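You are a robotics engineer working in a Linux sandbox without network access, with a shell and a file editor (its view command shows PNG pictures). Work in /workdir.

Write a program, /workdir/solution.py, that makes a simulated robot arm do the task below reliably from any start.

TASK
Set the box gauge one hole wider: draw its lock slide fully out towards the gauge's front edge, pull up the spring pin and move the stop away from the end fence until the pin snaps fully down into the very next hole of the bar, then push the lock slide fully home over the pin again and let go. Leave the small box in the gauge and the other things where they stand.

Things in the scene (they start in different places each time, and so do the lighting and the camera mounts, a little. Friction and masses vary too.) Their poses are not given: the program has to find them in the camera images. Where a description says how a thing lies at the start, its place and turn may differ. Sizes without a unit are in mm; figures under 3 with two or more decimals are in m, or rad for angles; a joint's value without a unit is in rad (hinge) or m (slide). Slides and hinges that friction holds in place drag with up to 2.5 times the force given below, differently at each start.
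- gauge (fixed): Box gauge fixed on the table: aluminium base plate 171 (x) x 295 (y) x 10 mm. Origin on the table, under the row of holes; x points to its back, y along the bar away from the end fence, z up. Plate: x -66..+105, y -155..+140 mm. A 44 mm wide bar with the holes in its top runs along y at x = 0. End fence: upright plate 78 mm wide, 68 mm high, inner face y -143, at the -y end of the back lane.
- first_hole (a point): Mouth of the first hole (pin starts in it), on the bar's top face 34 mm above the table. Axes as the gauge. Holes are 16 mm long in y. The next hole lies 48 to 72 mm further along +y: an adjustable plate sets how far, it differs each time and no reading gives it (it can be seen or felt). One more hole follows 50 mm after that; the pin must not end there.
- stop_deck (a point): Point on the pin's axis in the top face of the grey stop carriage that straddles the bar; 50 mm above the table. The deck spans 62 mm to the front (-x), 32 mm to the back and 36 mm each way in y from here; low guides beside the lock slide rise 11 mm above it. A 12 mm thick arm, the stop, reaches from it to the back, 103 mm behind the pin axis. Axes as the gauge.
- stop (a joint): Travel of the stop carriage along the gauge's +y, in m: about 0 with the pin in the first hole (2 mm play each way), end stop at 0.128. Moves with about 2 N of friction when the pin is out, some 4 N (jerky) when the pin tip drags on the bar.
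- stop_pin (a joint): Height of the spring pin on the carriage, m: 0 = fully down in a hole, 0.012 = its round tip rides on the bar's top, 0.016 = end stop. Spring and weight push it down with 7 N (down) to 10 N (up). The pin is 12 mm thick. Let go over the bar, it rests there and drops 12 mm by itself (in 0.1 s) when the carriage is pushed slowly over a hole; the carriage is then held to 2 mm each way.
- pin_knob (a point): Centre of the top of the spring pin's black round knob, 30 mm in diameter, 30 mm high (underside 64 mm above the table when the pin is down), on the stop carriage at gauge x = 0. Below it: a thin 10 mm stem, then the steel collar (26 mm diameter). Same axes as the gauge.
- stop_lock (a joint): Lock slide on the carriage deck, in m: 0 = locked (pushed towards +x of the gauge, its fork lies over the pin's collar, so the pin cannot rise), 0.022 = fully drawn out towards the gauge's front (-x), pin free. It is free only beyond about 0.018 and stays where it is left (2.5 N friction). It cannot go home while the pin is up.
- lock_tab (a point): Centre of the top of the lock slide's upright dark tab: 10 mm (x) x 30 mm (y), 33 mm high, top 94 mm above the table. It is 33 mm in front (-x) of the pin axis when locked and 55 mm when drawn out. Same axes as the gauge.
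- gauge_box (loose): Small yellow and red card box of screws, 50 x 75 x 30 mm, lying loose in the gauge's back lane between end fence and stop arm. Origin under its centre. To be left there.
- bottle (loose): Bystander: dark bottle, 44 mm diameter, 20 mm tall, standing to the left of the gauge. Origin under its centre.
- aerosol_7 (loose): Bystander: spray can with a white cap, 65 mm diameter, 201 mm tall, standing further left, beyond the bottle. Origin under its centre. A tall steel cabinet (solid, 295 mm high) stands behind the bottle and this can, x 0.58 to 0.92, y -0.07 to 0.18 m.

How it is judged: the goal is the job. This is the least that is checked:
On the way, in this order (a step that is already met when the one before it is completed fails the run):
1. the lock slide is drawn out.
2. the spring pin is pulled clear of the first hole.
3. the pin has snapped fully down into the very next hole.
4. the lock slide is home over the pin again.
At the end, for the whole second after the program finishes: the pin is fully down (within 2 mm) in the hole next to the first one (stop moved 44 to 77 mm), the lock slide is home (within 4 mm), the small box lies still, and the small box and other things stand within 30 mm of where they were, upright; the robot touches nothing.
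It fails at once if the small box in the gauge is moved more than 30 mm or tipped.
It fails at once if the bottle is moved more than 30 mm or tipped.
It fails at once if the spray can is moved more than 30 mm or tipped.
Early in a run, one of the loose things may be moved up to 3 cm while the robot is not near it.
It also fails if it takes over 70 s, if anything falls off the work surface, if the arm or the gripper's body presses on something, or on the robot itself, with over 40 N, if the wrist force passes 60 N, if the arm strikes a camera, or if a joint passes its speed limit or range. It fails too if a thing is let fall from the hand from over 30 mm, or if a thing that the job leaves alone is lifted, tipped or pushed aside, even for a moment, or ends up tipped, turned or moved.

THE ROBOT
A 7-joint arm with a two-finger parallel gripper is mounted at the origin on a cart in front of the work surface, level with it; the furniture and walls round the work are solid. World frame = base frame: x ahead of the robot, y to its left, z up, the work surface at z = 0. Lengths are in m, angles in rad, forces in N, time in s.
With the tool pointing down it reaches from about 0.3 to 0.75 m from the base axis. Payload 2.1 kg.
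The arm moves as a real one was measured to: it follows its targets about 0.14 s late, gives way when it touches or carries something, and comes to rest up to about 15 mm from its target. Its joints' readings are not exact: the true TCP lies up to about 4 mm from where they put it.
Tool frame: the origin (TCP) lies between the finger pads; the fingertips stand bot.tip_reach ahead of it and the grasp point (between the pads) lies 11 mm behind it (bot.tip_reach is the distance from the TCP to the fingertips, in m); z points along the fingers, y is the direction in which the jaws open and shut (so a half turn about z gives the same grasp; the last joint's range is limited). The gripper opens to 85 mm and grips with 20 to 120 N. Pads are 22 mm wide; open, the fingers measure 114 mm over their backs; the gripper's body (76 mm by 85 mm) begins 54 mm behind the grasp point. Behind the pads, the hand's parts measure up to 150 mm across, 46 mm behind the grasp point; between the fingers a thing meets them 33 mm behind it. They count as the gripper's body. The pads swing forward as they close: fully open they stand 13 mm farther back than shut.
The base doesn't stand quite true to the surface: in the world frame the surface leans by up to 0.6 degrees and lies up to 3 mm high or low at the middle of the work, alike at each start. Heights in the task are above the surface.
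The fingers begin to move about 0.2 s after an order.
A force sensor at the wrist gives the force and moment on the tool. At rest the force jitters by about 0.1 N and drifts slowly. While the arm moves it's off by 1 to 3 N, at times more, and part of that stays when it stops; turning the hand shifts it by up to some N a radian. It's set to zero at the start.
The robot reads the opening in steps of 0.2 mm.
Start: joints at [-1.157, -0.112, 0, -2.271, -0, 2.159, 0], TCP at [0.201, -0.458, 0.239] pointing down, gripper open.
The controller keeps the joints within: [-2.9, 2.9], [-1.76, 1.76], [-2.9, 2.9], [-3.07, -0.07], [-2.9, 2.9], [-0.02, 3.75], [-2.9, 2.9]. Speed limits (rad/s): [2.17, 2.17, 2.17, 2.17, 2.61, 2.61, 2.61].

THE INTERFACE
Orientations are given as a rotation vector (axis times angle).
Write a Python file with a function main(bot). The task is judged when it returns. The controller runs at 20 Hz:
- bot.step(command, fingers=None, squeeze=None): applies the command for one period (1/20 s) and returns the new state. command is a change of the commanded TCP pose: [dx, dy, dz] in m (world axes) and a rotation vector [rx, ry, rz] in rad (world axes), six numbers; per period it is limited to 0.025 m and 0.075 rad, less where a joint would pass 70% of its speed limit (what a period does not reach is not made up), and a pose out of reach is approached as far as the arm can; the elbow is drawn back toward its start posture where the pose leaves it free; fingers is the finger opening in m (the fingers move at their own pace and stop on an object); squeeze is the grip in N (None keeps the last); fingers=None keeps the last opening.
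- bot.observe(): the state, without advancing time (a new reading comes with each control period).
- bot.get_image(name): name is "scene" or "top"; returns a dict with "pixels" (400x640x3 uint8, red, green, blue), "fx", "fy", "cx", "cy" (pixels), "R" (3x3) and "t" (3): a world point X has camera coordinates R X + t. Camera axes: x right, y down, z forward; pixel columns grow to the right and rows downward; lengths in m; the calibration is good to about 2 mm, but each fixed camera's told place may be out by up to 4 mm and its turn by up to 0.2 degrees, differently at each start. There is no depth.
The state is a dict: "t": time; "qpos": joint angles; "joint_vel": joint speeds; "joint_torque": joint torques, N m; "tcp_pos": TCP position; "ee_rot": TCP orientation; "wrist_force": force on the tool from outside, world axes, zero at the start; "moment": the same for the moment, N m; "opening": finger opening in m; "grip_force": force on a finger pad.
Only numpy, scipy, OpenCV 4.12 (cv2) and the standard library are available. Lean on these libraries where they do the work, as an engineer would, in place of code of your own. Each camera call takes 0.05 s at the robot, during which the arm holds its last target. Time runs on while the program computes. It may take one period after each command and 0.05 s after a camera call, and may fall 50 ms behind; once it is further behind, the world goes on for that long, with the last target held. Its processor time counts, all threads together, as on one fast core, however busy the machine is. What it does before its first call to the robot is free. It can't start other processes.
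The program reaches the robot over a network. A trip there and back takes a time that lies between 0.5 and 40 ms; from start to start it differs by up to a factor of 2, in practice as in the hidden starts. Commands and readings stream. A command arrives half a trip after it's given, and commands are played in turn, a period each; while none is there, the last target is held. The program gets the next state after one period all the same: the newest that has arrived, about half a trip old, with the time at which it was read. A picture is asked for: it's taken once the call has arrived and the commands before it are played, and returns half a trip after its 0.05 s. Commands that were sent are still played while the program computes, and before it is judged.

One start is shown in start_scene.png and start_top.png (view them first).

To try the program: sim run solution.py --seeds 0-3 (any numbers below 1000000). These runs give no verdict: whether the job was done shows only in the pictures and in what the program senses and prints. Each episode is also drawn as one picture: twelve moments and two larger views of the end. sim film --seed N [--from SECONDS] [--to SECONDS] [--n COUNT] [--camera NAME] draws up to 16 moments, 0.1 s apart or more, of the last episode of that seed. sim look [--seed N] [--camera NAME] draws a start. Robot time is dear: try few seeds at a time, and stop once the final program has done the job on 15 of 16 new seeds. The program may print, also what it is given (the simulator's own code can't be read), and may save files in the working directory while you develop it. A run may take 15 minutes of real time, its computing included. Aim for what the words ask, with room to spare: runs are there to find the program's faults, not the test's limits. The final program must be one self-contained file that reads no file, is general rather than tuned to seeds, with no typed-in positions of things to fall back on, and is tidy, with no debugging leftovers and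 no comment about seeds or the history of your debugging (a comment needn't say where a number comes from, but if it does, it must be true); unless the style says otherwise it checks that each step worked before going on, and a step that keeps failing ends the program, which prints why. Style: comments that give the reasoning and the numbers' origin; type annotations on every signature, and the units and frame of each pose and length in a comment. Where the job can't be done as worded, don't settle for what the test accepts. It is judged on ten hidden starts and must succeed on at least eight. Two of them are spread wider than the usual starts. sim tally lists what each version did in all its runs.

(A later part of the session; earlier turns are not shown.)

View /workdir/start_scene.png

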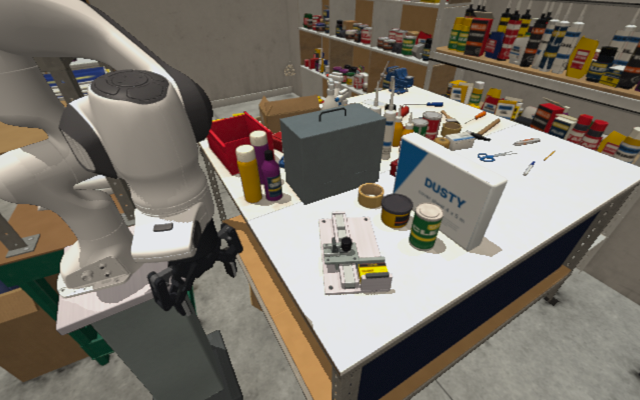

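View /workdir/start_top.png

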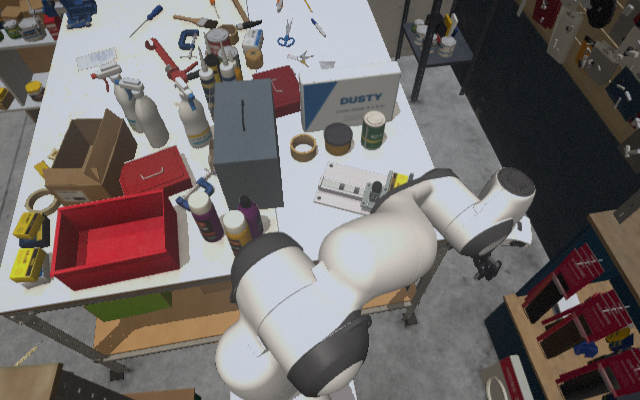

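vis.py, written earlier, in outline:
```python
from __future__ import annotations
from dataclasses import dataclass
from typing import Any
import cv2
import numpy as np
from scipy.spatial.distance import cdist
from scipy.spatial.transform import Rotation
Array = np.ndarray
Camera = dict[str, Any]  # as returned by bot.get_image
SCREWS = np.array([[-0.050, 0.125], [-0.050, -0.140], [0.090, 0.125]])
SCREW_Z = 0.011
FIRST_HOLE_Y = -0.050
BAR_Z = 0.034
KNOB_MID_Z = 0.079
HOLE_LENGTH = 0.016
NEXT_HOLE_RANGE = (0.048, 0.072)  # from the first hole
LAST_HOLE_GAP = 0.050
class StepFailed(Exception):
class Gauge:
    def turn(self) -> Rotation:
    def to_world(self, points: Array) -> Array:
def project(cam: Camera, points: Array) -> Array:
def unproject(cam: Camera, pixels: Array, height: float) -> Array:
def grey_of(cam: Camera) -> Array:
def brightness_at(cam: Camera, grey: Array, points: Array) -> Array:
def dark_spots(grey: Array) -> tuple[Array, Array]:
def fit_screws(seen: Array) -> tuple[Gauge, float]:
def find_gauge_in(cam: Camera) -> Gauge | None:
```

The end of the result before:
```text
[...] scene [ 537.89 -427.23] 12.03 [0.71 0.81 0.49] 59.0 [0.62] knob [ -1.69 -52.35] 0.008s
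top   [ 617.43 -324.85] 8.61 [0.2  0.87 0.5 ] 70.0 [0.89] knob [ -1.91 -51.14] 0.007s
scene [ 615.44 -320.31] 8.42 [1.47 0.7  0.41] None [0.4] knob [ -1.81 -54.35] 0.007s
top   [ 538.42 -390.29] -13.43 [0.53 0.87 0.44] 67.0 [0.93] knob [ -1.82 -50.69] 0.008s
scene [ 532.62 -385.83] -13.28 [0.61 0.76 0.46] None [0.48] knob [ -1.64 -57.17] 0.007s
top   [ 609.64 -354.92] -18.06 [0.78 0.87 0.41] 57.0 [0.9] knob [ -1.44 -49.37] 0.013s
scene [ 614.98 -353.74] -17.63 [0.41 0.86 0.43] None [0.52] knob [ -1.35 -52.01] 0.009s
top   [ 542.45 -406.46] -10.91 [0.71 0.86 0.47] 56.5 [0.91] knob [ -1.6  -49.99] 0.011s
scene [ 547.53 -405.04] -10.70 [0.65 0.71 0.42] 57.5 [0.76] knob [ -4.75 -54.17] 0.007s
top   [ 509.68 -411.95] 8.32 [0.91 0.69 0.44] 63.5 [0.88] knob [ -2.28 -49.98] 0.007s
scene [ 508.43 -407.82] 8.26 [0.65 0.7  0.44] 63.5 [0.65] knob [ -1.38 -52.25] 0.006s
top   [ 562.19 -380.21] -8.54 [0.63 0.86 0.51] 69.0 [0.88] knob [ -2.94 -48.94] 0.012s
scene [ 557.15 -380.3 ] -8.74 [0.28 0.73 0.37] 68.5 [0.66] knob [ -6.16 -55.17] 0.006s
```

```bash
cd /workdir; cat > mot.py <<'E'

TAB_X = -0.033
TAB_HALF = 0.005
TOP_Z = 0.094
LOCK_TRAVEL = 0.022
PAD_HALF = 0.011
PERIOD = 0.05
LAG = 4
X, Y, Z = np.eye(3)
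GRIP_Z = 0.083
CLEAR_Z = 0.118
OPEN = 0.056


class Arm:
    def __init__(self, bot):
        self.bot = bot
        self.state = bot.observe()
        self.frame = Gauge(np.zeros(3), 0.0)
        self.command = np.array(self.state["tcp_pos"])
        self.command_turn = Rotation.from_rotvec(self.state["ee_rot"])
        self.wanted_turn = self.command_turn
        self.turn_trim = np.zeros(3)
        self.turn_history = [self.command_turn] * LAG
        self.force_zero = np.zeros(3)
        self.fingers = None

    @property
    def pos(self):
        return self.frame.turn.inv().apply(self.state["tcp_pos"] - self.frame.origin)

    @property
    def force(self):
        return self.frame.turn.inv().apply(self.state["wrist_force"] - self.force_zero)

    def tick(self, shift=np.zeros(3), trim=True):
        error = (self.turn_history.pop(0) * Rotation.from_rotvec(self.state["ee_rot"]).inv()).as_rotvec()
        self.turn_history.append(self.wanted_turn)
        if trim:
            self.turn_trim = np.clip(self.turn_trim + 0.1 * error, -0.1, 0.1)
        turn = Rotation.from_rotvec(self.turn_trim) * self.wanted_turn
        shift = self.frame.turn.apply(shift)
        self.state = self.bot.step(np.r_[shift, (turn * self.command_turn.inv()).as_rotvec()], fingers=self.fingers, squeeze=60.0)
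        self.command = self.command + shift
        self.command_turn = turn

    def wait(self, seconds):
        for _ in range(round(seconds / PERIOD)):
            self.tick(trim=False)

    def tare(self):
        readings = []
        for _ in range(3):
            self.tick(trim=False)
            readings.append(self.state["wrist_force"])
        self.force_zero = np.mean(readings, axis=0)

    def move(self, goal, speed=0.08, tolerance=0.0015, turn=None):
        start, start_turn = self.pos, self.wanted_turn
        swing = np.zeros(3) if turn is None else (turn * start_turn.inv()).as_rotvec()
        count = int(np.ceil(max(np.linalg.norm(goal - start) / speed, np.linalg.norm(swing) / 0.6, 0.3) / PERIOD))
        path = [start] * LAG
        for i in range(count + 40):
            u = min(1.0, (i + 1) / count)
            u = u * u * (3 - 2 * u)
            point = start + u * (goal - start)
            self.wanted_turn = Rotation.from_rotvec(u * swing) * start_turn
            error = path[-LAG] - self.pos
            self.tick(point - path[-1] + 0.15 * error)
            path.append(point)
            if i >= count and np.linalg.norm(goal - self.pos) < tolerance:
                break
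        print('move %.1f' % self.state['t'], (self.pos - goal).round(4) * 1e3, i - count, self.force.round(1))

    def set_fingers(self, opening):
        self.fingers = opening
        last = []
        for i in range(40):
            self.tick(trim=False)
            last.append(self.state["opening"])
            if i > 7 and np.ptp(last[-3:]) < 0.0003:
                break
        print('fingers %.1f' % self.state['t'], self.state['opening'], self.state['grip_force'], self.pos.round(4) * 1e3, self.force.round(1))

    def push(self, direction, speed, distance, limit, hold=np.zeros(3), soft=np.zeros(3)):
        start = self.pos
        for i in range(400):
            travel = (self.pos - start) @ direction
            if -self.force @ direction > limit or travel > distance:
                break
            keep = (1 - np.abs(direction)) * (1 - soft) * (start - self.pos) * 0.1
            give = soft * (self.force - hold) * 0.0001
            self.tick(direction * speed * PERIOD + keep + give)
        print('push %.1f' % self.state['t'], direction, round(travel * 1e3, 1), self.pos.round(4) * 1e3, self.force.round(1))
        return travel

    def relax(self, hold=np.zeros(3), axes=np.ones(3)):
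        for i in range(30):
            excess = axes * (self.force - hold)
            if np.abs(excess).max() < 2.0:
                break
            self.tick(np.clip(excess * 0.00015, -0.002, 0.002))
        print('relax %.1f' % self.state['t'], self.pos.round(4) * 1e3, self.force.round(1))


def main(bot):
    arm = Arm(bot)
    aside = Rotation.from_rotvec([0, 0, -0.45])
    arm.fingers = 0.0
    arm.move(aside.apply(arm.pos), 0.25, 0.02, aside * arm.wanted_turn)
    cams = [bot.get_image(n) for n in ('top', 'scene')]
    gs = [find_gauge_in(c) for c in cams]
    hole = next_hole_in(cams[0], gs[0])
    g = Gauge(np.mean([q.origin for q in gs], axis=0), np.mean([q.yaw for q in gs]))
    g.origin = g.to_world([0, FIRST_HOLE_Y, 0])
    print(gs, hole)
    arm.frame = g
    down = g.turn * Rotation.from_rotvec([np.pi, 0, 0])
    x0 = TAB_X - TAB_HALF - PAD_HALF
    arm.move(np.array([x0 - 0.014, 0, 0.20]), 0.25, 0.02, down)
    arm.move(np.array([x0 - 0.014, 0, CLEAR_Z]), 0.12, 0.003)
    arm.move(np.array([x0 - 0.014, 0, GRIP_Z + 0.002]), 0.06)
    arm.tare()
    arm.push(X, 0.015, 0.028, 6.0)
    dx = arm.pos[0] - x0
    print('dx', dx)
    arm.relax()
    arm.move(arm.pos - 0.004 * X, tolerance=0.003)
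    arm.set_fingers(OPEN)
    arm.move(np.array([TAB_X + dx, 0, GRIP_Z]))
    arm.tare()
    arm.set_fingers(0.0)
    arm.relax()
    arm.push(-X, 0.02, 0.03, 14.0, soft=Y + Z)
    arm.relax()
    y0 = arm.pos[1]
    arm.set_fingers(OPEN)
    arm.move(np.array([dx, y0, GRIP_Z]))
    arm.tare()
    arm.set_fingers(0.0)
    arm.relax()
    arm.push(Z, 0.02, 0.022, 17.0, soft=X + Y)
    arm.push(Y, 0.025, 0.026, 17.0, hold=-14 * Z, soft=X + Z)
    arm.relax()
    y1 = arm.pos[1]
    arm.set_fingers(OPEN)
    arm.move(np.array([TAB_X - LOCK_TRAVEL + dx, y1, GRIP_Z]))
    arm.tare()
    arm.set_fingers(0.0)
    arm.relax()
    arm.push(Y, 0.012, 0.08 - (y1 - y0), 20.0, hold=3 * X, soft=X + Z)
    print('travel', arm.pos[1] - y0, hole)
    arm.relax()
    arm.push(X, 0.02, 0.03, 14.0, soft=Y + Z)
    arm.relax()
    arm.set_fingers(OPEN)
    arm.move(arm.pos + 0.08 * Z, tolerance=0.01)
E
cat > wrap.py <<'E'

_main = main
def main(bot):
    import pickle, time
    rec = {'log': []}
    class B:
        tip_reach = bot.tip_reach
        def observe(s): return bot.observe()
        def get_image(s, n):
            c = bot.get_image(n); rec.setdefault(n, c); return c
        def step(s, c, fingers=None, squeeze=None):
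            st = bot.step(c, fingers=fingers, squeeze=squeeze); rec['log'].append((np.array(c), fingers, st)); return st
    try:
        _main(B())
    finally:
        rec['end'] = {n: bot.get_image(n) for n in ('top', 'scene')}
        name = 'data/r_%d.pkl' % (time.time() * 1000); print(name)
        pickle.dump(rec, open(name, 'wb'))
E
cat vis.py mot.py wrap.py > dev.py; sim run dev.py --seeds 0
```

```text
seed 0: ran (47.25 s)
  peaks (forces smoothed over 0.04 s; joint_speed as a share of its limit): {'wrist_N': 20.04, 'joint_speed': 0.26}
  printed:
    move 0.9 [ 4.1  4.5 -0.7] 0 [-0.1 -1.8 -0.6]
    [Gauge(origin=array([ 0.60994339, -0.27542129,  0.        ]), yaw=0.15012232311205778), Gauge(origin=array([ 0.60811007, -0.27085119,  0.        ]), yaw=0.1470406992612441)] 0.07000000000000002
    move 4.1 [-0.7 -0.5 -0.4] 0 [-6.8 -2.5  0.5]
    move 4.8 [ 0.5 -1.   1.5] 0 [-7.5 -2.5 -1.9]
    move 6.5 [-0.3  0.3 -1.4] 20 [-7.9 -2.3  0.1]
    push 8.6 [1. 0. 0.] 14.6 [-48.   -0.2  84.7] [-6.3  1.2  2.8]
    dx 0.000988712027004339
    relax 9.8 [-48.3  -0.3  84.5] [-2.   0.4  0.6]
    move 10.5 [ 2.8 -1.   0.2] 7 [ 0.3 -0.   0.1]
    fingers 11.3 0.055919 0.0 [-50.8  -1.1  84.6] [ 0.2  0.1 -0. ]
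    move 12.2 [-1.  -0.8  0.1] 11 [ 0.4 -0.2 -0.5]
    fingers 12.9 0.028656 61.71398162841797 [-30.2  -2.2  80.9] [-0.3  0.4  0.9]
    relax 12.9 [-30.2  -2.2  80.9] [-0.3  0.4  0.9]
    push 16.1 [-1. -0. -0.] 23.1 [-53.3  -2.2  80.6] [14.4 -0.4 -1.4]
    relax 17.5 [-52.4  -2.5  80.9] [ 1.8 -0.4  0.1]
    fingers 18.1 0.055919 0.0 [-57.3  -0.4  78.1] [ 0.4 -0.1  0.5]
    move 20.3 [ 0.3 -0.6  0.8] 29 [ 0.4 -0.2 -0.1]
    fingers 21.0 0.028059 61.27272963523865 [-0.9 -1.7 84.1] [ 1.9 -0.6 -1.5]
    relax 21.0 [-0.9 -1.7 84.1] [ 1.9 -0.6 -1.5]
    push 23.2 [0. 0. 1.] 16.6 [ -0.7  -1.8 100.7] [  2.8  -2.1 -17.4]
    push 24.7 [0. 1. 0.] 26.8 [ -0.5  25.  100.6] [  0.5  -2.8 -13.8]
    relax 26.2 [-0.8 28.7 96.1] [ 0.3 -0.9 -2.1]
    fingers 26.7 0.055919 0.0 [-0.2 28.3 96.5] [-0.2  0.   0.1]
    move 29.0 [-0.8  0.5 -0.9] 30 [0.4 0.5 0.2]
    fingers 29.7 0.028656 61.425007581710815 [-52.5  27.8  82.6] [-3.4  1.8  3.4]
    relax 30.5 [-52.6  27.8  82.5] [-1.4  0.9  1.7]
    push 38.3 [0. 1. 0.] 44.2 [-53.   72.1  82.2] [  2.8 -20.1  -0.9]
    travel 0.07453043660214295 0.07000000000000002
    relax 39.8 [-53.   70.5  82.4] [ 1.2 -3.1  0.6]
    push 42.7 [1. 0. 0.] 23.2 [-29.8  70.2  82.7] [-14.   -0.2   1.9]
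    relax 44.2 [-30.6  70.5  82.6] [-2.5 -0.7 -0.2]
    fingers 44.8 0.055919 0.0 [-29.2  72.   83.6] [-0.5  0.  -0.3]
    move 45.8 [-0.6  1.3  1.4] 0 [-0.3 -0.1  0.7]
    data/r_1799218250291.pkl
seed 0 drawn, picture: /workdir/pics/film_10_0.png
1 run
```

View /workdir/pics/film_10_0.png

```bash
cd /workdir; python3 -c "import matplotlib; print(matplotlib.__version__)"; cat > plot.py <<'E'
import sys,pickle,numpy as np,cv2
from vis import *
d=pickle.load(open(sys.argv[1],'rb'))
gs=[find_gauge_in(d[n]) for n in('top','scene')];gs=[g for g in gs if g]
g=Gauge(np.mean([q.origin for q in gs],0),np.mean([q.yaw for q in gs]));g.origin=g.to_world([0,-.05,0])
L=d['log'];t=np.array([s['t'] for _,_,s in L]);inv=g.turn.inv()
P=inv.apply(np.array([s['tcp_pos'] for _,_,s in L])-g.origin)*1e3
C=inv.apply(L[0][2]['tcp_pos']+np.cumsum([c[:3] for c,_,_ in L],0)-g.origin)*1e3
F=inv.apply([s['wrist_force'] for _,_,s in L]);O=np.array([s['opening'] for _,_,s in L])*1e3
down=g.turn*Rotation.from_rotvec([np.pi,0,0])
E=np.degrees(inv.apply((Rotation.from_rotvec([s['ee_rot'] for _,_,s in L])*down.inv()).as_rotvec()))
t0=float(sys.argv[2]) if len(sys.argv)>2 else 4.5;t1=float(sys.argv[3]) if len(sys.argv)>3 else 99
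k=(t>t0)&(t<t1);t=t[k]
def panel(curves,name):
    im=np.full((240,1800,3),255,np.uint8);A=np.array([c[k] for c in curves]);lo,hi=A.min(),A.max()+1e-6
    for s in range(int(t[0])+1,int(t[-1])+1):
        x=int(50+(s-t[0])/(t[-1]-t[0])*1740);cv2.line(im,(x,0),(x,240),(230,230,230));cv2.putText(im,str(s),(x,236),0,.35,(0,0,0))
    for v in np.linspace(lo,hi,6):
        y=int(225-(v-lo)/(hi-lo)*215);cv2.line(im,(50,y),(1800,y),(230,230,230));cv2.putText(im,'%.1f'%v,(0,y+4),0,.4,(0,0,0))
    for a,col in zip(A,[(0,0,220),(0,160,0),(220,0,0)]):
        cv2.polylines(im,[np.c_[50+(t-t[0])/(t[-1]-t[0])*1740,225-(a-lo)/(hi-lo)*215].astype(np.int32)],False,col,1,cv2.LINE_AA)
    cv2.putText(im,name,(60,20),0,.6,(0,0,0));return im
cv2.imwrite('p.png',np.vstack([panel([P[:,i],C[:,i]],'xyz'[i]) for i in range(3)]+[panel(F.T,'F'),panel(E.T,'rot err deg')]))
E
python3 plot.py data/r_1799218250291.pkl 5
```

View /workdir/p.png

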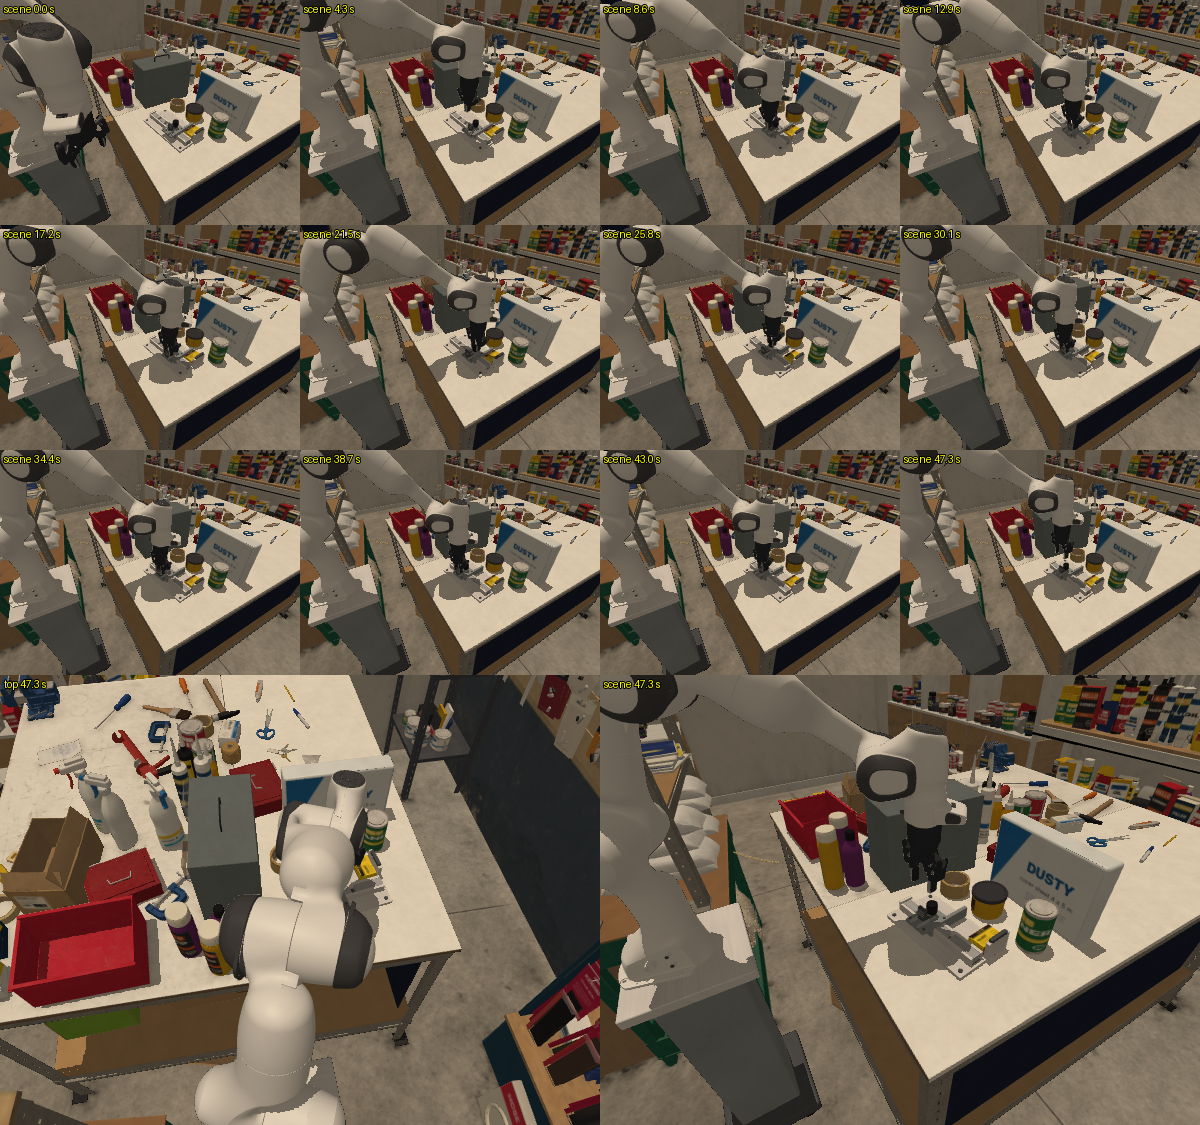

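```text
Traceback (most recent call last):
  File "<string>", line 1, in <module>
    import matplotlib; print(matplotlib.__version__)
    ^^^^^^^^^^^^^^^^^
ModuleNotFoundError: No module named 'matplotlib'
```

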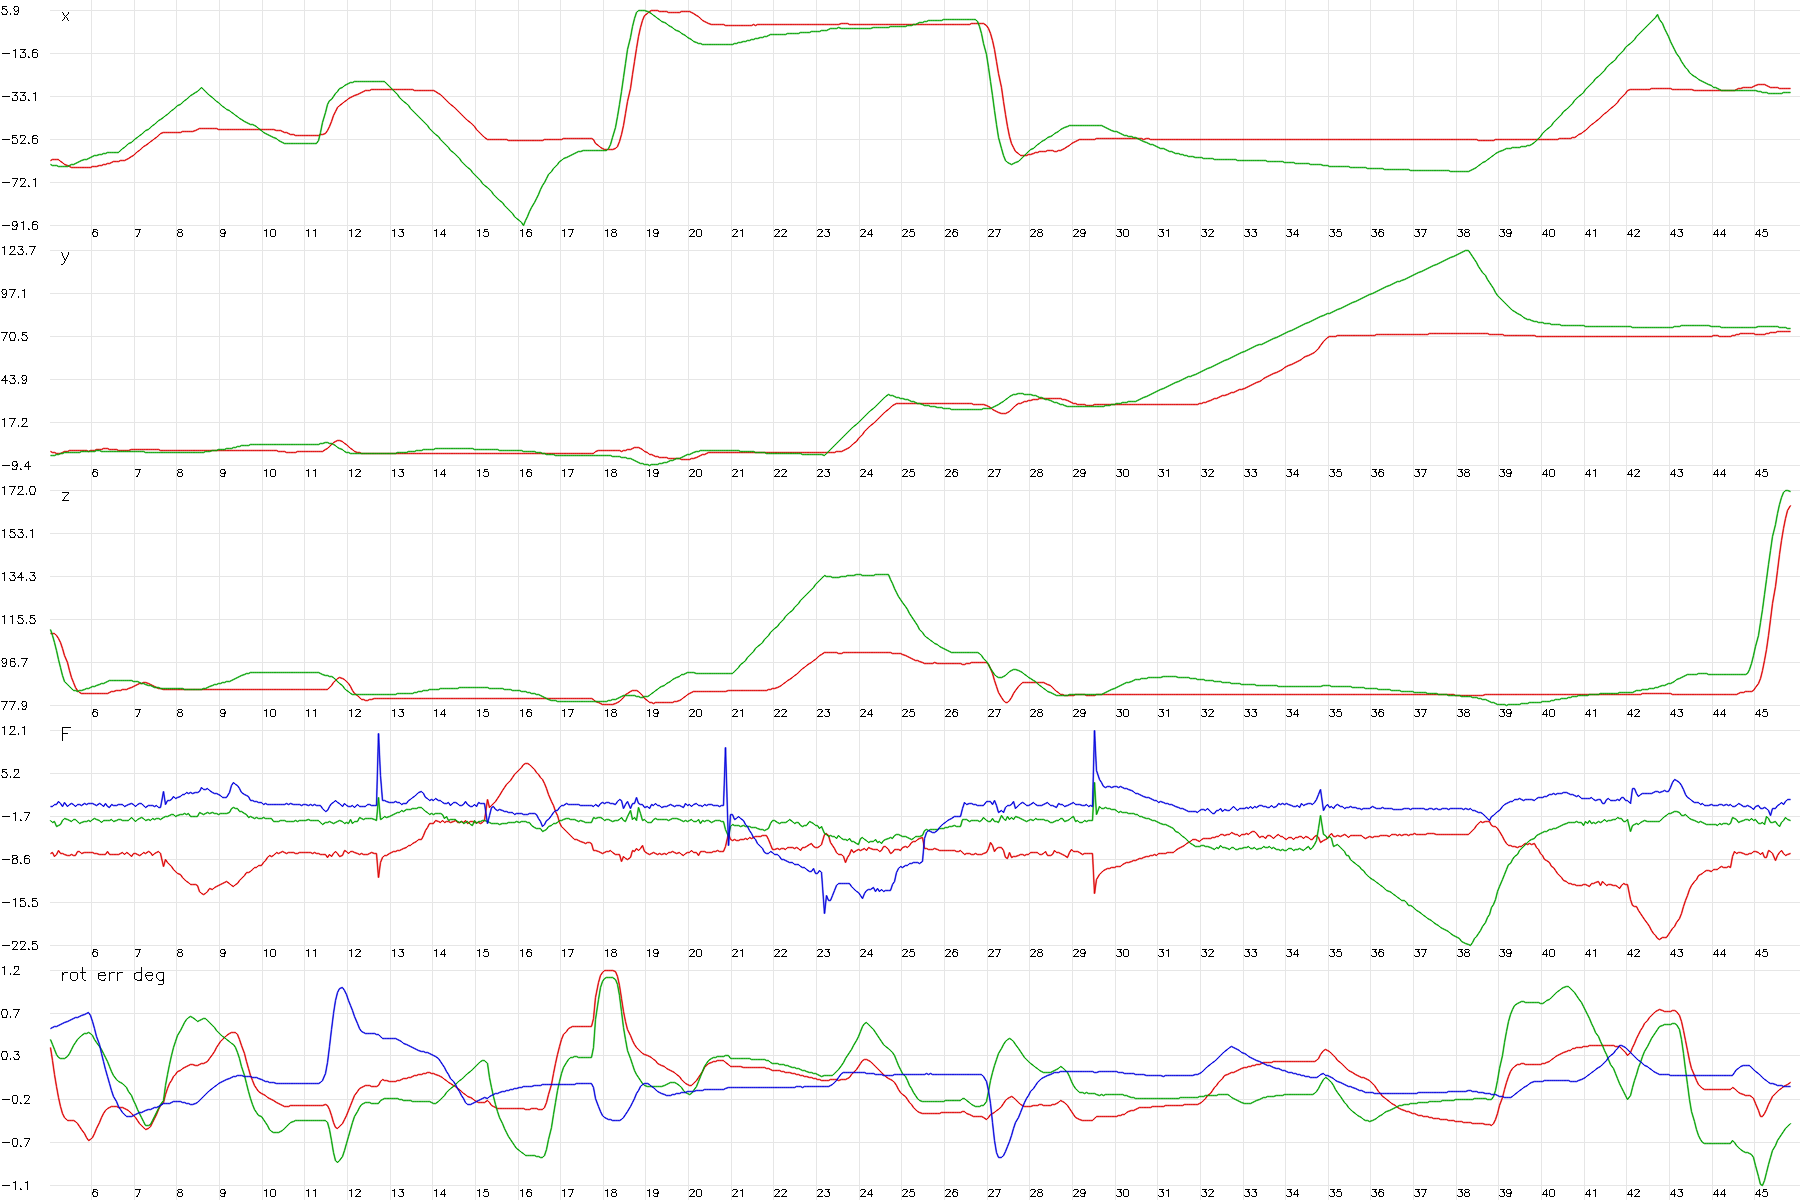

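```bash
cd /workdir; cat > solution.py <<'E'
"""Set the box gauge one hole wider.

The two cameras find the gauge to a few mm by its plate screws; the rest is done by feel.
The hand points down throughout, with its jaws along the bar, where they fit round both the
lock tab and the pin's knob:

1. touch the tab's front face, which removes the camera and arm errors across the bar;
2. draw the lock slide out to its end stop;
3. pull the pin up, carry the stop clear of the first hole and set the pin down on the bar;
4. push the stop slowly on by the tab, so that nothing hinders the pin, until it snaps in;
5. push the lock slide home, which it only can over a pin that is down, and let go.

Units are m, rad, N and s. The "gauge frame" here has the gauge's axes (x to its back, y along
the bar away from the end fence, z up) and its origin on the table under the first hole.
"""
from __future__ import annotations

from collections import deque
from collections.abc import Callable
from dataclasses import dataclass
from typing import Any

import cv2
import numpy as np
from scipy.spatial.distance import cdist
from scipy.spatial.transform import Rotation

Array = np.ndarray
Camera = dict[str, Any]  # as returned by bot.get_image
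X, Y, Z = np.eye(3)
ZERO = np.zeros(3)

# The three plate screws that the box does not hide, the one at the right angle first.
# m, gauge frame; measured in pictures rectified onto the plate.
SCREW_Z = 0.011
SCREWS = np.array([[-0.050, 0.175, SCREW_Z], [-0.050, -0.090, SCREW_Z], [0.090, 0.175, SCREW_Z]])

# Sizes from the task's description. m, gauge frame.
TAB_X = -0.033  # centre of the tab when locked
TAB_THICKNESS = 0.010  # along x
HANDLE_WIDTH = 0.030  # of tab and knob alike, along y
KNOB_MID_Z = 0.079
LOCK_TRAVEL = 0.022
PIN_ON_BAR = 0.012  # pin height with its tip on the bar
PIN_TRAVEL = 0.016
PAD_WIDTH = 0.022  # along x, as the hand is held here

# Stop travel, m along gauge y. The pin rests on the bar from 8 mm to at least 40 mm, so it is
# set down half way (the lagging arm runs on by some 4 mm).
CARRY = 0.020
# The next hole is at 48 to 72 mm; the margins allow for 2 mm of play in either hole and for
# flex. The hole after it cannot catch the pin before 90 mm.
NEXT_HOLE_MIN, NEXT_HOLE_MAX = 0.043, 0.082

# TCP heights, m, gauge frame.
GRIP_Z = 0.083  # fingertips at about 75 mm: 14 above the slide's guides, 19 below the handles' tops
TRANSIT_Z = 0.200  # fingertips a hand's breadth above the gauge

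OPEN = 0.066  # m between the pads: 18 mm of room on each side of a handle
SQUEEZE = 60.0  # N; pad friction then carries the push forces below without slipping

# Forces that mean "end stop", N: the most that the motion itself can take, plus 3 N of sensor
# error, plus a margin.
TOUCH_FORCE = 7.0
LOCK_FORCE = 13.0  # friction up to 2.5 x 2.5 N
PIN_FORCE = 17.0  # spring and weight up to 10 N
STOP_FORCE = 17.0  # drag up to 2.5 x 4 N
SEAT_FORCE = 3.0  # N kept on the lock slide so that it stays against an end stop
BUMP_FORCE = 20.0  # N of change in a free move; the sensor alone was seen to shift by 8 N

PERIOD = 0.05  # s
LAG = 4  # periods from a command to its reading: 0.14 s of arm, plus the network
TRIES = 3


class StepFailed(Exception):
    """A step did not work; the message says why."""


@dataclass
class Frame:
    """A level frame's pose in the world frame."""

    origin: Array  # m, world frame
    yaw: float  # rad about world z

    @property
    def turn(self) -> Rotation:
        """The rotation that takes this frame's axes to the world's."""
        return Rotation.from_rotvec(self.yaw * Z)

    def to_world(self, points: Array) -> Array:
        """Points (..., 3) in m, this frame -> m, world frame."""
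        return points @ self.turn.as_matrix().T + self.origin


# ------------------------------------------------------------------------------- Seeing


def project(cam: Camera, points: Array) -> Array:
    """Points (..., 3) in m, world frame -> pixels (..., 2), column first."""
    local = points @ np.asarray(cam["R"]).T + cam["t"]
    return local[..., :2] / local[..., 2:] * [cam["fx"], cam["fy"]] + [cam["cx"], cam["cy"]]


def unproject(cam: Camera, pixels: Array, height: float) -> Array:
    """Pixels (n, 2) -> points (n, 3) in m, world frame, on the level plane at `height` (m)."""
    turn = np.asarray(cam["R"])
    eye = -turn.T @ cam["t"]
    slopes = (pixels - [cam["cx"], cam["cy"]]) / [cam["fx"], cam["fy"]]
    rays = np.column_stack([slopes, np.ones(len(pixels))]) @ turn
    return eye + rays * (height - eye[2]) / rays[:, 2:]


def dark_spots(grey: Array) -> tuple[Array, Array]:
    """Centres (n, 2; pixels) and relative contrasts (n) of the small dark spots in a picture.

    A screw head is 3 to 5 pixels wide, so it is darker than the whole of a ring of radius 4
    round it, which edges and shadows are not. Screws showed contrasts of 0.35 to 0.55.
    """
    ring = cv2.circle(np.zeros((9, 9), np.uint8), (4, 4), 4, 1, 1)
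    surround = cv2.erode(grey, ring)
    contrast = (surround - grey) / (surround + 5.0)  # the 5 keeps noise in black areas down
    peaks = (contrast == cv2.dilate(contrast, np.ones((5, 5), np.uint8))) & (contrast > 0.12)
    rows, columns = np.nonzero(peaks[3:-3, 3:-3])  # top left corners of 7 x 7 windows
    centres = np.zeros((len(rows), 2))
    for i, (row, column) in enumerate(zip(rows, columns)):
        depth = surround[row + 3, column + 3] - grey[row:row + 7, column:column + 7]
        mass = cv2.moments(np.clip(depth - 0.3 * depth[3, 3], 0.0, None))
        centres[i] = column + mass["m10"] / mass["m00"], row + mass["m01"] / mass["m00"]
    return centres, contrast[rows + 3, columns + 3]


def fit_screws(seen: Array) -> tuple[Frame, float]:
    """The gauge frame that lays SCREWS on `seen` (3, 3; m, world), and the worst miss in m."""
    cross = (SCREWS - SCREWS.mean(axis=0)).T @ (seen - seen.mean(axis=0))
    gauge = Frame(ZERO, float(np.arctan2(cross[0, 1] - cross[1, 0], cross[0, 0] + cross[1, 1])))
    gauge.origin = (seen - gauge.to_world(SCREWS)).mean(axis=0)
    return gauge, float(np.linalg.norm(gauge.to_world(SCREWS) - seen, axis=1).max())


def find_gauge_in(cam: Camera) -> tuple[float, Frame] | None:
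    """Score and gauge frame of the best screw pattern that has a black knob in its place."""
    grey = cv2.cvtColor(cam["pixels"], cv2.COLOR_RGB2GRAY).astype(np.float32)
    grey = cv2.GaussianBlur(grey, (0, 0), 0.7)
    pixels, contrast = dark_spots(grey)
    spots = unproject(cam, pixels, SCREW_Z)  # m, world frame
    near = (spots[:, 0] > 0.15) & (np.linalg.norm(spots, axis=1) < 1.0)  # ahead and about in reach
    spots, contrast = spots[near], contrast[near]
    gaps, wanted = cdist(spots, spots), cdist(SCREWS, SCREWS)  # m
    # m, gauge frame: points inside the knob, and on bare plate to compare them with.
    samples = np.array([[[0.0, y, KNOB_MID_Z] for y in (-0.005, 0.0, 0.005)],
                        [[0.070, y, SCREW_Z] for y in (0.080, 0.110, 0.140)]])
    matches = []
    for i, j in zip(*np.nonzero(np.abs(gaps - wanted[0, 1]) < 0.007)):  # 7 mm: about 2 pixels
        for k in np.flatnonzero(np.abs(gaps[i] - wanted[0, 2]) < 0.007):
            gauge, miss = fit_screws(spots[[i, j, k]])
            where = project(cam, gauge.to_world(samples)).astype(np.float32)
            knob, plate = cv2.remap(grey, where, None, cv2.INTER_LINEAR, None, cv2.BORDER_REPLICATE)
            darkness = 1.0 - knob.max() / (np.median(plate) + 1.0)
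            # True matches missed by 1.5 mm at most, with a darkness of about 0.7 or more.
            if miss < 0.004 and darkness > 0.4:
                matches.append((float(contrast[[i, j, k]].min() * darkness), gauge))
    return max(matches, key=lambda match: match[0], default=None)


def find_gauge(cams: list[Camera]) -> Frame:
    """The gauge frame: the clearest sighting, averaged with those that agree with it."""
    sightings = [match for match in map(find_gauge_in, cams) if match is not None]
    if not sightings:
        raise StepFailed("neither camera shows the gauge")
    best = max(sightings, key=lambda match: match[0])[1]
    # The cameras' calibration errors can set true sightings up to some 20 mm apart.
    agreeing = [gauge for _, gauge in sightings
                if np.linalg.norm(gauge.origin - best.origin) < 0.02
                and abs(gauge.yaw - best.yaw) < 0.05]
    return Frame(np.mean([gauge.origin for gauge in agreeing], axis=0),
                 float(np.mean([gauge.yaw for gauge in agreeing])))


# ------------------------------------------------------------------------------- Moving


class Arm:
    """Closed-loop moves and guarded pushes, given in `frame`.

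    The arm was measured to be a spring of about 0.45 N/mm with some 7 mm of stiction, so its
    target says little about where it is: every motion ends on the measured pose or force.
    """

    def __init__(self, bot: Any) -> None:
        self.bot = bot
        self.state = bot.observe()
        self.frame = Frame(ZERO, 0.0)  # the world frame, until the gauge is found
        self.wanted_turn = Rotation.from_rotvec(self.state["ee_rot"])  # tool to world
        self.sent_turn = self.wanted_turn
        self.past_turns = deque([self.wanted_turn] * LAG, maxlen=LAG)
        self.turn_trim = ZERO  # rad, world axes: learnt offset that keeps the hand true
        self.force_zero = ZERO  # N, world axes
        self.fingers = float(self.state["opening"])  # m, as ordered
        self.holding = False

    @property
    def pos(self) -> Array:
        """Measured TCP position in m, in `frame`."""
        return self.frame.turn.inv().apply(self.state["tcp_pos"] - self.frame.origin)

    @property
    def force(self) -> Array:
        """Force on the tool since the last tare in N, in `frame`."""
        return self.frame.turn.inv().apply(self.state["wrist_force"] - self.force_zero)

    def tick(self, shift: Array | None = None) -> None:
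        """One period: move the target by `shift` (m, in `frame`), or hold it still if None."""
        command = np.zeros(6)
        if shift is not None:
            error = self.past_turns[0] * Rotation.from_rotvec(self.state["ee_rot"]).inv()
            self.turn_trim = np.clip(self.turn_trim + 0.1 * error.as_rotvec(), -0.1, 0.1)
            turn = Rotation.from_rotvec(self.turn_trim) * self.wanted_turn
            command = np.r_[self.frame.turn.apply(shift), (turn * self.sent_turn.inv()).as_rotvec()]
            self.sent_turn = turn
        self.past_turns.append(self.wanted_turn)
        self.state = self.bot.step(command, fingers=self.fingers, squeeze=SQUEEZE)

    def tare(self) -> None:
        """Zero the force reading, which shifts with every move. The hand must touch nothing."""
        readings = []
        for _ in range(4):
            self.tick()
            readings.append(self.state["wrist_force"])
        self.force_zero = np.mean(readings, axis=0)

    def move(self, goal: Array, speed: float, tolerance: float,
             turn: Rotation | None = None) -> None:
        """Go straight through free space to within `tolerance` (m) of `goal` (m, in `frame`).

        `speed` is the mean speed in m/s; `turn` is the final orientation (tool to world).
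        """
        start, start_turn, start_force = self.pos, self.wanted_turn, self.force
        swing = ZERO if turn is None else (turn * start_turn.inv()).as_rotvec()
        # A mean of 0.6 rad/s peaks at 60 % of the controller's limit on turning.
        seconds = max(np.linalg.norm(goal - start) / speed, np.linalg.norm(swing) / 0.6, 0.3)
        count = int(np.ceil(seconds / PERIOD))
        path = deque([start] * LAG, maxlen=LAG)
        for i in range(1, count + 40):  # up to 2 s more to settle
            share = min(1.0, i / count)
            share = share * share * (3.0 - 2.0 * share)
            point = start + share * (goal - start)
            self.wanted_turn = Rotation.from_rotvec(share * swing) * start_turn
            # The integral term works off stiction; its gain is low enough for the lag.
            self.tick(point - path[-1] + 0.15 * (path[0] - self.pos))
            path.append(point)
            if np.linalg.norm(self.force - start_force) > BUMP_FORCE:
                raise StepFailed("the hand met something on its way")
            miss = np.linalg.norm(goal - self.pos)  # m
            if i >= count and miss < tolerance:
                return
        if miss > tolerance + 0.003:  # stiction may hold the arm just outside the tolerance
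            raise StepFailed(f"the hand stays {miss * 1000:.0f} mm from its goal")

    def push(self, direction: Array, speed: float, distance: float, limit: float,
             soft: Array = ZERO, load: Array = ZERO) -> bool:
        """Drive along an axis of `frame`; True if blocked, False after `distance` (m).

        The target advances at `speed` (m/s). Blocked means at rest against `limit` (N), so
        that a jerk or a sensor error does not pass for an end stop. Along the axes marked in
        `soft` the hand follows the mechanism, keeping the force on it at `load` (N, in
        `frame`); along the others it keeps its place.
        """
        start = self.pos
        stiff = 1.0 - np.abs(direction) - soft
        travels = deque([0.0] * LAG, maxlen=LAG)  # m
        # 80 mm more of target travel load the arm to over 30 N, beyond every limit used.
        for _ in range(int((distance + 0.080) / (speed * PERIOD))):
            self.tick(direction * speed * PERIOD + 0.1 * stiff * (start - self.pos)
                      + 0.0001 * soft * (self.force - load))
            travel, resistance = (self.pos - start) @ direction, -self.force @ direction
            at_rest = travel - travels[0] < 0.0007
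            travels.append(travel)
            if resistance > (limit if at_rest else limit + 10.0):
                return True
            if travel > distance:
                break
        return False

    def relax(self, load: Array = ZERO) -> None:
        """Unwind the arm's spring until the force on the hand is about `load` (N, in `frame`)."""
        for _ in range(40):
            excess = self.force - load
            if np.abs(excess).max() < 2.0:
                return
            self.tick(np.clip(0.0002 * excess, -0.0025, 0.0025))

    def set_fingers(self, opening: float) -> float:
        """Order an `opening` (m), wait for the fingers to stop and return where they did (m)."""
        self.fingers = opening
        readings = []
        for _ in range(40):
            self.tick()
            readings.append(self.state["opening"])
            # They start 0.2 s late, and are read in steps of 0.2 mm.
            if len(readings) > 8 and np.ptp(readings[-3:]) < 0.0003:
                break
        return float(readings[-1])

    def let_go(self) -> None:
        """Open the fingers, unloading the arm first so that it does not spring away."""
        if self.holding and np.abs(self.force).max() > 2.0 * SEAT_FORCE:
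            self.relax()
        self.holding = False
        self.set_fingers(OPEN)


# ------------------------------------------------------------------------------- The job


class Job:
    """The steps of the task. Each checks its result and can be tried again where it left off."""

    def __init__(self, arm: Arm) -> None:
        self.arm = arm
        # The gauge's joints in m, as the task defines them, followed by the hand's travel.
        self.lock = 0.0
        self.pin = 0.0
        self.stop = 0.0

    def look(self) -> None:
        """Swing the arm out of the top camera's view of the work, and find the gauge."""
        arm = self.arm
        arm.fingers = 0.0  # shut, ready for touching the tab
        # Pointing straight to the right, the forearm leaves the whole work area in view.
        aside = Rotation.from_rotvec((-np.pi / 2 - np.arctan2(arm.pos[1], arm.pos[0])) * Z)
        arm.move(aside.apply(arm.pos), 0.25, 0.02, aside * arm.wanted_turn)
        arm.frame = find_gauge([arm.bot.get_image(name) for name in ("top", "scene")])

    def touch_tab(self) -> None:
        """Feel for the locked tab's front face with shut fingers; correct the frame's x."""
        arm = self.arm
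        # Of the two equal grasps, take the one that keeps the last joint near mid range.
        yaw = (arm.frame.yaw + np.pi / 2) % np.pi - np.pi / 2
        down = Rotation.from_rotvec(yaw * Z) * Rotation.from_rotvec(np.pi * X)
        contact_x = TAB_X - TAB_THICKNESS / 2 - PAD_WIDTH / 2  # m, gauge frame: TCP at contact
        standoff = 0.018  # m; more than the camera and arm errors together
        arm.move(np.array([contact_x - standoff, 0.0, TRANSIT_Z]), 0.25, 0.01, down)
        arm.move(np.array([contact_x - standoff, 0.0, GRIP_Z]), 0.08, 0.003)
        arm.tare()
        touched = arm.push(X, 0.02, 2 * standoff, TOUCH_FORCE)
        error = arm.pos[0] - contact_x  # m along gauge x
        arm.push(-X, 0.04, 0.002, TOUCH_FORCE)
        if not touched or abs(error) > standoff - 0.002:
            raise StepFailed("the lock tab is not where the cameras put it")
        arm.frame.origin = arm.frame.to_world(error * X)

    def grip(self, x: float, name: str) -> None:
        """Take hold of the handle at `x` (m, gauge frame); open, the fingers pass both."""
        arm = self.arm
        arm.let_go()
        arm.move(np.array([x, self.stop, GRIP_Z]), 0.045, 0.002)
        arm.tare()
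        width = arm.set_fingers(0.0)  # m; the pads give by up to 2 mm
        if abs(width - HANDLE_WIDTH) > 0.005:
            raise StepFailed(f"the fingers closed to {width * 1000:.0f} mm, not on the {name}")
        arm.holding = True
        arm.relax()

    def drive_lock(self, direction: Array) -> bool:
        """Move the held lock slide along +x or -x (gauge frame); True if it met a stop."""
        arm = self.arm
        start_x = arm.pos[0]  # m, gauge frame
        blocked = arm.push(direction, 0.025, LOCK_TRAVEL + 0.008, LOCK_FORCE, soft=Y + Z)
        arm.relax(-SEAT_FORCE * direction)
        self.lock = float(np.clip(self.lock + start_x - arm.pos[0], 0.0, LOCK_TRAVEL))
        return blocked

    def draw_lock(self) -> None:
        """Draw the lock slide out to its end stop."""
        arm = self.arm
        self.grip(TAB_X - self.lock, "lock tab")
        blocked = self.drive_lock(-X)
        # The jaws have centred the hand on the carriage, which corrects the frame's y.
        arm.frame.origin = arm.frame.to_world(arm.pos[1] * Y)
        if not blocked or self.lock < LOCK_TRAVEL - 0.002:
            raise StepFailed(f"no end stop felt with the slide fully out ({self.lock * 1000:.0f} mm)")

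    def lift_pin_onto_bar(self) -> None:
        """Pull the pin up, carry the stop clear of the first hole and set the pin down."""
        arm = self.arm
        self.grip(0.0, "knob")
        down_z = arm.pos[2] - self.pin  # m, gauge frame: the TCP's height with the pin down
        arm.push(Z, 0.025, PIN_TRAVEL + 0.006, PIN_FORCE, soft=X + Y)
        lifted = arm.pos[2] - down_z  # m
        if lifted > PIN_ON_BAR + 0.001 and self.stop < CARRY:
            arm.push(Y, 0.025, CARRY - self.stop, STOP_FORCE, soft=X)
        arm.relax()
        self.pin, self.stop = float(arm.pos[2] - down_z), float(arm.pos[1])
        if self.pin < PIN_ON_BAR - 0.003 or self.stop < CARRY - 0.005:
            raise StepFailed(f"the pin does not rest on the bar (it rose {lifted * 1000:.0f} mm "
                             f"and the stop moved {self.stop * 1000:.0f} mm)")

    def slide_to_next_hole(self) -> None:
        """Push the stop on by its tab until the pin snaps in and blocks it."""
        arm = self.arm
        self.grip(TAB_X - self.lock, "lock tab")
        # Should the pin have run past the hole, search backwards.
        passed = self.stop > NEXT_HOLE_MAX - 0.002
        direction, end = (-Y, NEXT_HOLE_MIN) if passed else (Y, NEXT_HOLE_MAX)
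        # At 14 mm/s the pin has 0.3 s over the hole's 4 mm of play, and needs 0.1 s. The slide
        # is held out meanwhile, so that its fork stays clear of the falling collar.
        blocked = arm.push(direction, 0.014, abs(end - arm.pos[1]), STOP_FORCE,
                           soft=X + Z, load=SEAT_FORCE * X)
        arm.relax(SEAT_FORCE * X)
        self.stop = float(arm.pos[1])
        if not blocked or not NEXT_HOLE_MIN < self.stop < NEXT_HOLE_MAX:
            raise StepFailed(f"the pin has not caught the next hole (stop at {self.stop * 1000:.0f} mm)")

    def lock_pin(self) -> None:
        """Push the held lock slide home. Its full travel proves that the pin is down."""
        if self.drive_lock(X) and self.lock < 0.002:
            return
        short = self.lock  # m
        # The pin may hang on the hole's far wall: take the fork off it and ease the stop back.
        self.drive_lock(-X)
        self.arm.push(-Y, 0.014, 0.0015, STOP_FORCE, soft=X + Z, load=SEAT_FORCE * X)
        self.arm.relax(SEAT_FORCE * X)
        raise StepFailed(f"no end stop felt with the slide home ({short * 1000:.0f} mm out)")

    def withdraw(self) -> None:
        """Let go and rise 60 mm, which takes the fingertips well above the handles."""
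        self.arm.let_go()
        self.arm.tare()
        self.arm.push(Z, 0.07, 0.060, BUMP_FORCE)


def attempt(step: Callable[[], None]) -> bool:
    """Run a step up to TRIES times, printing each failure; True once it has worked."""
    for number in range(1, TRIES + 1):
        try:
            step()
            return True
        except StepFailed as failure:
            print(f"{step.__name__}, try {number} of {TRIES}: {failure}")
    return False


def main(bot: Any) -> None:
    """Do the steps in order, giving up at one that keeps failing, and leave the gauge free."""
    job = Job(Arm(bot))
    steps = (job.look, job.touch_tab, job.draw_lock, job.lift_pin_onto_bar,
             job.slide_to_next_hole, job.lock_pin)
    done = all(attempt(step) for step in steps)
    job.withdraw()
    if done:
        print(f"Done: the stop moved {job.stop * 1000:.0f} mm and is locked.")
    else:
        print("Gave up: the gauge is not set, for the reason above.")
E
cat > wrap.py <<'E'


def _trace(cls, name):
    f = getattr(cls, name)
    def g(self, *a, **k):
        o = self.arm.frame.origin.copy()
        try: return f(self, *a, **k)
        finally:
            sh = self.arm.frame.turn.inv().apply(self.arm.frame.origin - o) * 1e3
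            print('%-18s t=%.1f lock %.1f pin %.1f stop %.1f' % (name, self.arm.state['t'], self.lock*1e3, self.pin*1e3, self.stop*1e3), 'pos', (self.arm.pos*1e3).round(1), 'shift', sh.round(1))
    g.__name__ = name
    setattr(cls, name, g)
for _n in 'look touch_tab draw_lock lift_pin_onto_bar slide_to_next_hole lock_pin'.split(): _trace(Job, _n)
_main = main
def main(bot):
    import pickle, time
    rec = {'log': []}
    class B:
        tip_reach = bot.tip_reach
        def observe(s): return bot.observe()
        def get_image(s, n):
            c = bot.get_image(n); rec.setdefault(n, c); return c
        def step(s, c, fingers=None, squeeze=None):
            st = bot.step(c, fingers=fingers, squeeze=squeeze); rec['log'].append((np.array(c), fingers, st)); return st
    try:
        _main(B())
    finally:
        rec['end'] = {n: bot.get_image(n) for n in ('top', 'scene')}
        name = 'data/r_%d.pkl' % (time.time() * 1000); print(name)
        pickle.dump(rec, open(name, 'wb'))
E
python3 - <<'E'
import solution as S,glob,pickle,numpy as np,time
for f in sorted(glob.glob('data/c1_*')):
    d=pickle.load(open(f,'rb'));t=time.time();print([round(S.find_gauge_in(d[n])[0],2) for n in('top','scene')],S.find_gauge([d['top'],d['scene']]),time.time()-t)
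E
cat solution.py wrap.py > dev.py; sim run dev.py --seeds 1-3
```

```text
[0.37, 0.37] Frame(origin=array([ 5.34528559e-01, -2.76941343e-01, -4.51028104e-17]), yaw=-0.09116871657841535) 0.05481553077697754
[0.39, 0.4] Frame(origin=array([ 5.38968295e-01, -4.28671473e-01, -4.42354486e-17]), yaw=0.21109890539245252) 0.040201663970947266
[0.43, 0.29] Frame(origin=array([ 6.16432865e-01, -3.22578901e-01, -2.57317316e-17]), yaw=0.1486574306124488) 0.03032684326171875
[0.38, 0.35] Frame(origin=array([ 5.35522400e-01, -3.88062562e-01, -4.51028104e-17]), yaw=-0.2330363105353515) 0.03551745414733887
[0.36, 0.37] Frame(origin=array([ 6.12310577e-01, -3.54331851e-01, -4.51028104e-17]), yaw=-0.31150681562950533) 0.06239771842956543
[0.41, 0.3] Frame(origin=array([ 5.44988414e-01, -4.05749667e-01, -8.09537622e-18]), yaw=-0.18864315010423355) 0.04576468467712402
[0.31, 0.31] Frame(origin=array([ 5.09055532e-01, -4.09883307e-01, -8.96273796e-18]), yaw=0.14476011038087658) 0.02980780601501465
[0.44, 0.27] Frame(origin=array([ 5.59667220e-01, -3.80253159e-01, -8.03755211e-17]), yaw=-0.15082289758459105) 0.0482327938079834
seed 1: ran (42.88 s)
  peaks (forces smoothed over 0.04 s; joint_speed as a share of its limit): {'wrist_N': 17.31, 'joint_speed': 0.22}
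  printed:
    look               t=0.8 lock 0.0 pin 0.0 stop 0.0 pos [-501.  -265.7  235.7] shift [ 557.5 -227.2   -0. ]
    touch_tab          t=8.5 lock 0.0 pin 0.0 stop 0.0 pos [-51.7  -1.2  76.9] shift [4.6 0.  0. ]
    draw_lock          t=14.5 lock 22.0 pin 0.0 stop 0.0 pos [-53.3   0.   80.2] shift [ 0.  -2.2  0. ]
    lift_pin_onto_bar  t=24.6 lock 22.0 pin 12.1 stop 23.8 pos [ 1.8 23.8 94.3] shift [0. 0. 0.]
    slide_to_next_hole t=36.2 lock 22.0 pin 12.1 stop 60.4 pos [-55.1  60.4  82.4] shift [0. 0. 0.]
    lock_pin           t=39.6 lock 0.0 pin 12.1 stop 60.4 pos [-32.4  60.2  82.6] shift [0. 0. 0.]
    Done: the stop moved 60 mm and is locked.
    data/r_1799218530170.pkl
seed 2: ran (43.48 s)
  peaks (forces smoothed over 0.04 s; joint_speed as a share of its limit): {'wrist_N': 18.11, 'joint_speed': 0.26}
  printed:
    look               t=0.8 lock 0.0 pin 0.0 stop 0.0 pos [-485.1 -225.9  235.7] shift [ 610.6 -254.    -0. ]
    touch_tab          t=7.8 lock 0.0 pin 0.0 stop 0.0 pos [-51.6  -1.9  77.3] shift [2.1 0.  0. ]
    draw_lock          t=13.9 lock 22.0 pin 0.0 stop 0.0 pos [-53.   -0.   79.9] shift [-0.  -2.5  0. ]
    lift_pin_onto_bar  t=24.3 lock 22.0 pin 12.1 stop 24.1 pos [ 1.9 24.1 94.2] shift [0. 0. 0.]
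    slide_to_next_hole t=36.9 lock 22.0 pin 12.1 stop 68.5 pos [-55.1  68.5  82.5] shift [0. 0. 0.]
    lock_pin           t=40.2 lock 0.0 pin 12.1 stop 68.5 pos [-32.3  68.3  82.8] shift [0. 0. 0.]
    Done: the stop moved 68 mm and is locked.
    data/r_1799218538746.pkl
seed 3: ran (42.45 s)
  peaks (forces smoothed over 0.04 s; joint_speed as a share of its limit): {'wrist_N': 19.17, 'joint_speed': 0.21}
  printed:
    look               t=0.8 lock 0.0 pin 0.0 stop 0.0 pos [-529.9   44.7  235.7] shift [ 437.3 -532.    -0. ]
    touch_tab          t=8.9 lock 0.0 pin 0.0 stop 0.0 pos [-51.6  -4.8  78.1] shift [ 2. -0.  0.]
    draw_lock          t=15.2 lock 22.0 pin 0.0 stop 0.0 pos [-55.1   0.   81.8] shift [ 0. -1.  0.]
    lift_pin_onto_bar  t=23.2 lock 22.0 pin 12.1 stop 23.0 pos [ 1.4 23.  95.3] shift [0. 0. 0.]
    slide_to_next_hole t=35.6 lock 22.0 pin 12.1 stop 61.9 pos [-55.1  61.9  82.5] shift [0. 0. 0.]
    lock_pin           t=39.2 lock 0.0 pin 12.1 stop 61.9 pos [-32.3  61.8  82.7] shift [0. 0. 0.]
    Done: the stop moved 62 mm and is locked.
    data/r_1799218531969.pkl
seed 1 drawn, picture: /workdir/pics/film_13_1.png
seed 2 drawn, picture: /workdir/pics/film_13_2.png
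seed 3 drawn, picture: /workdir/pics/film_13_3.png
3 run
```

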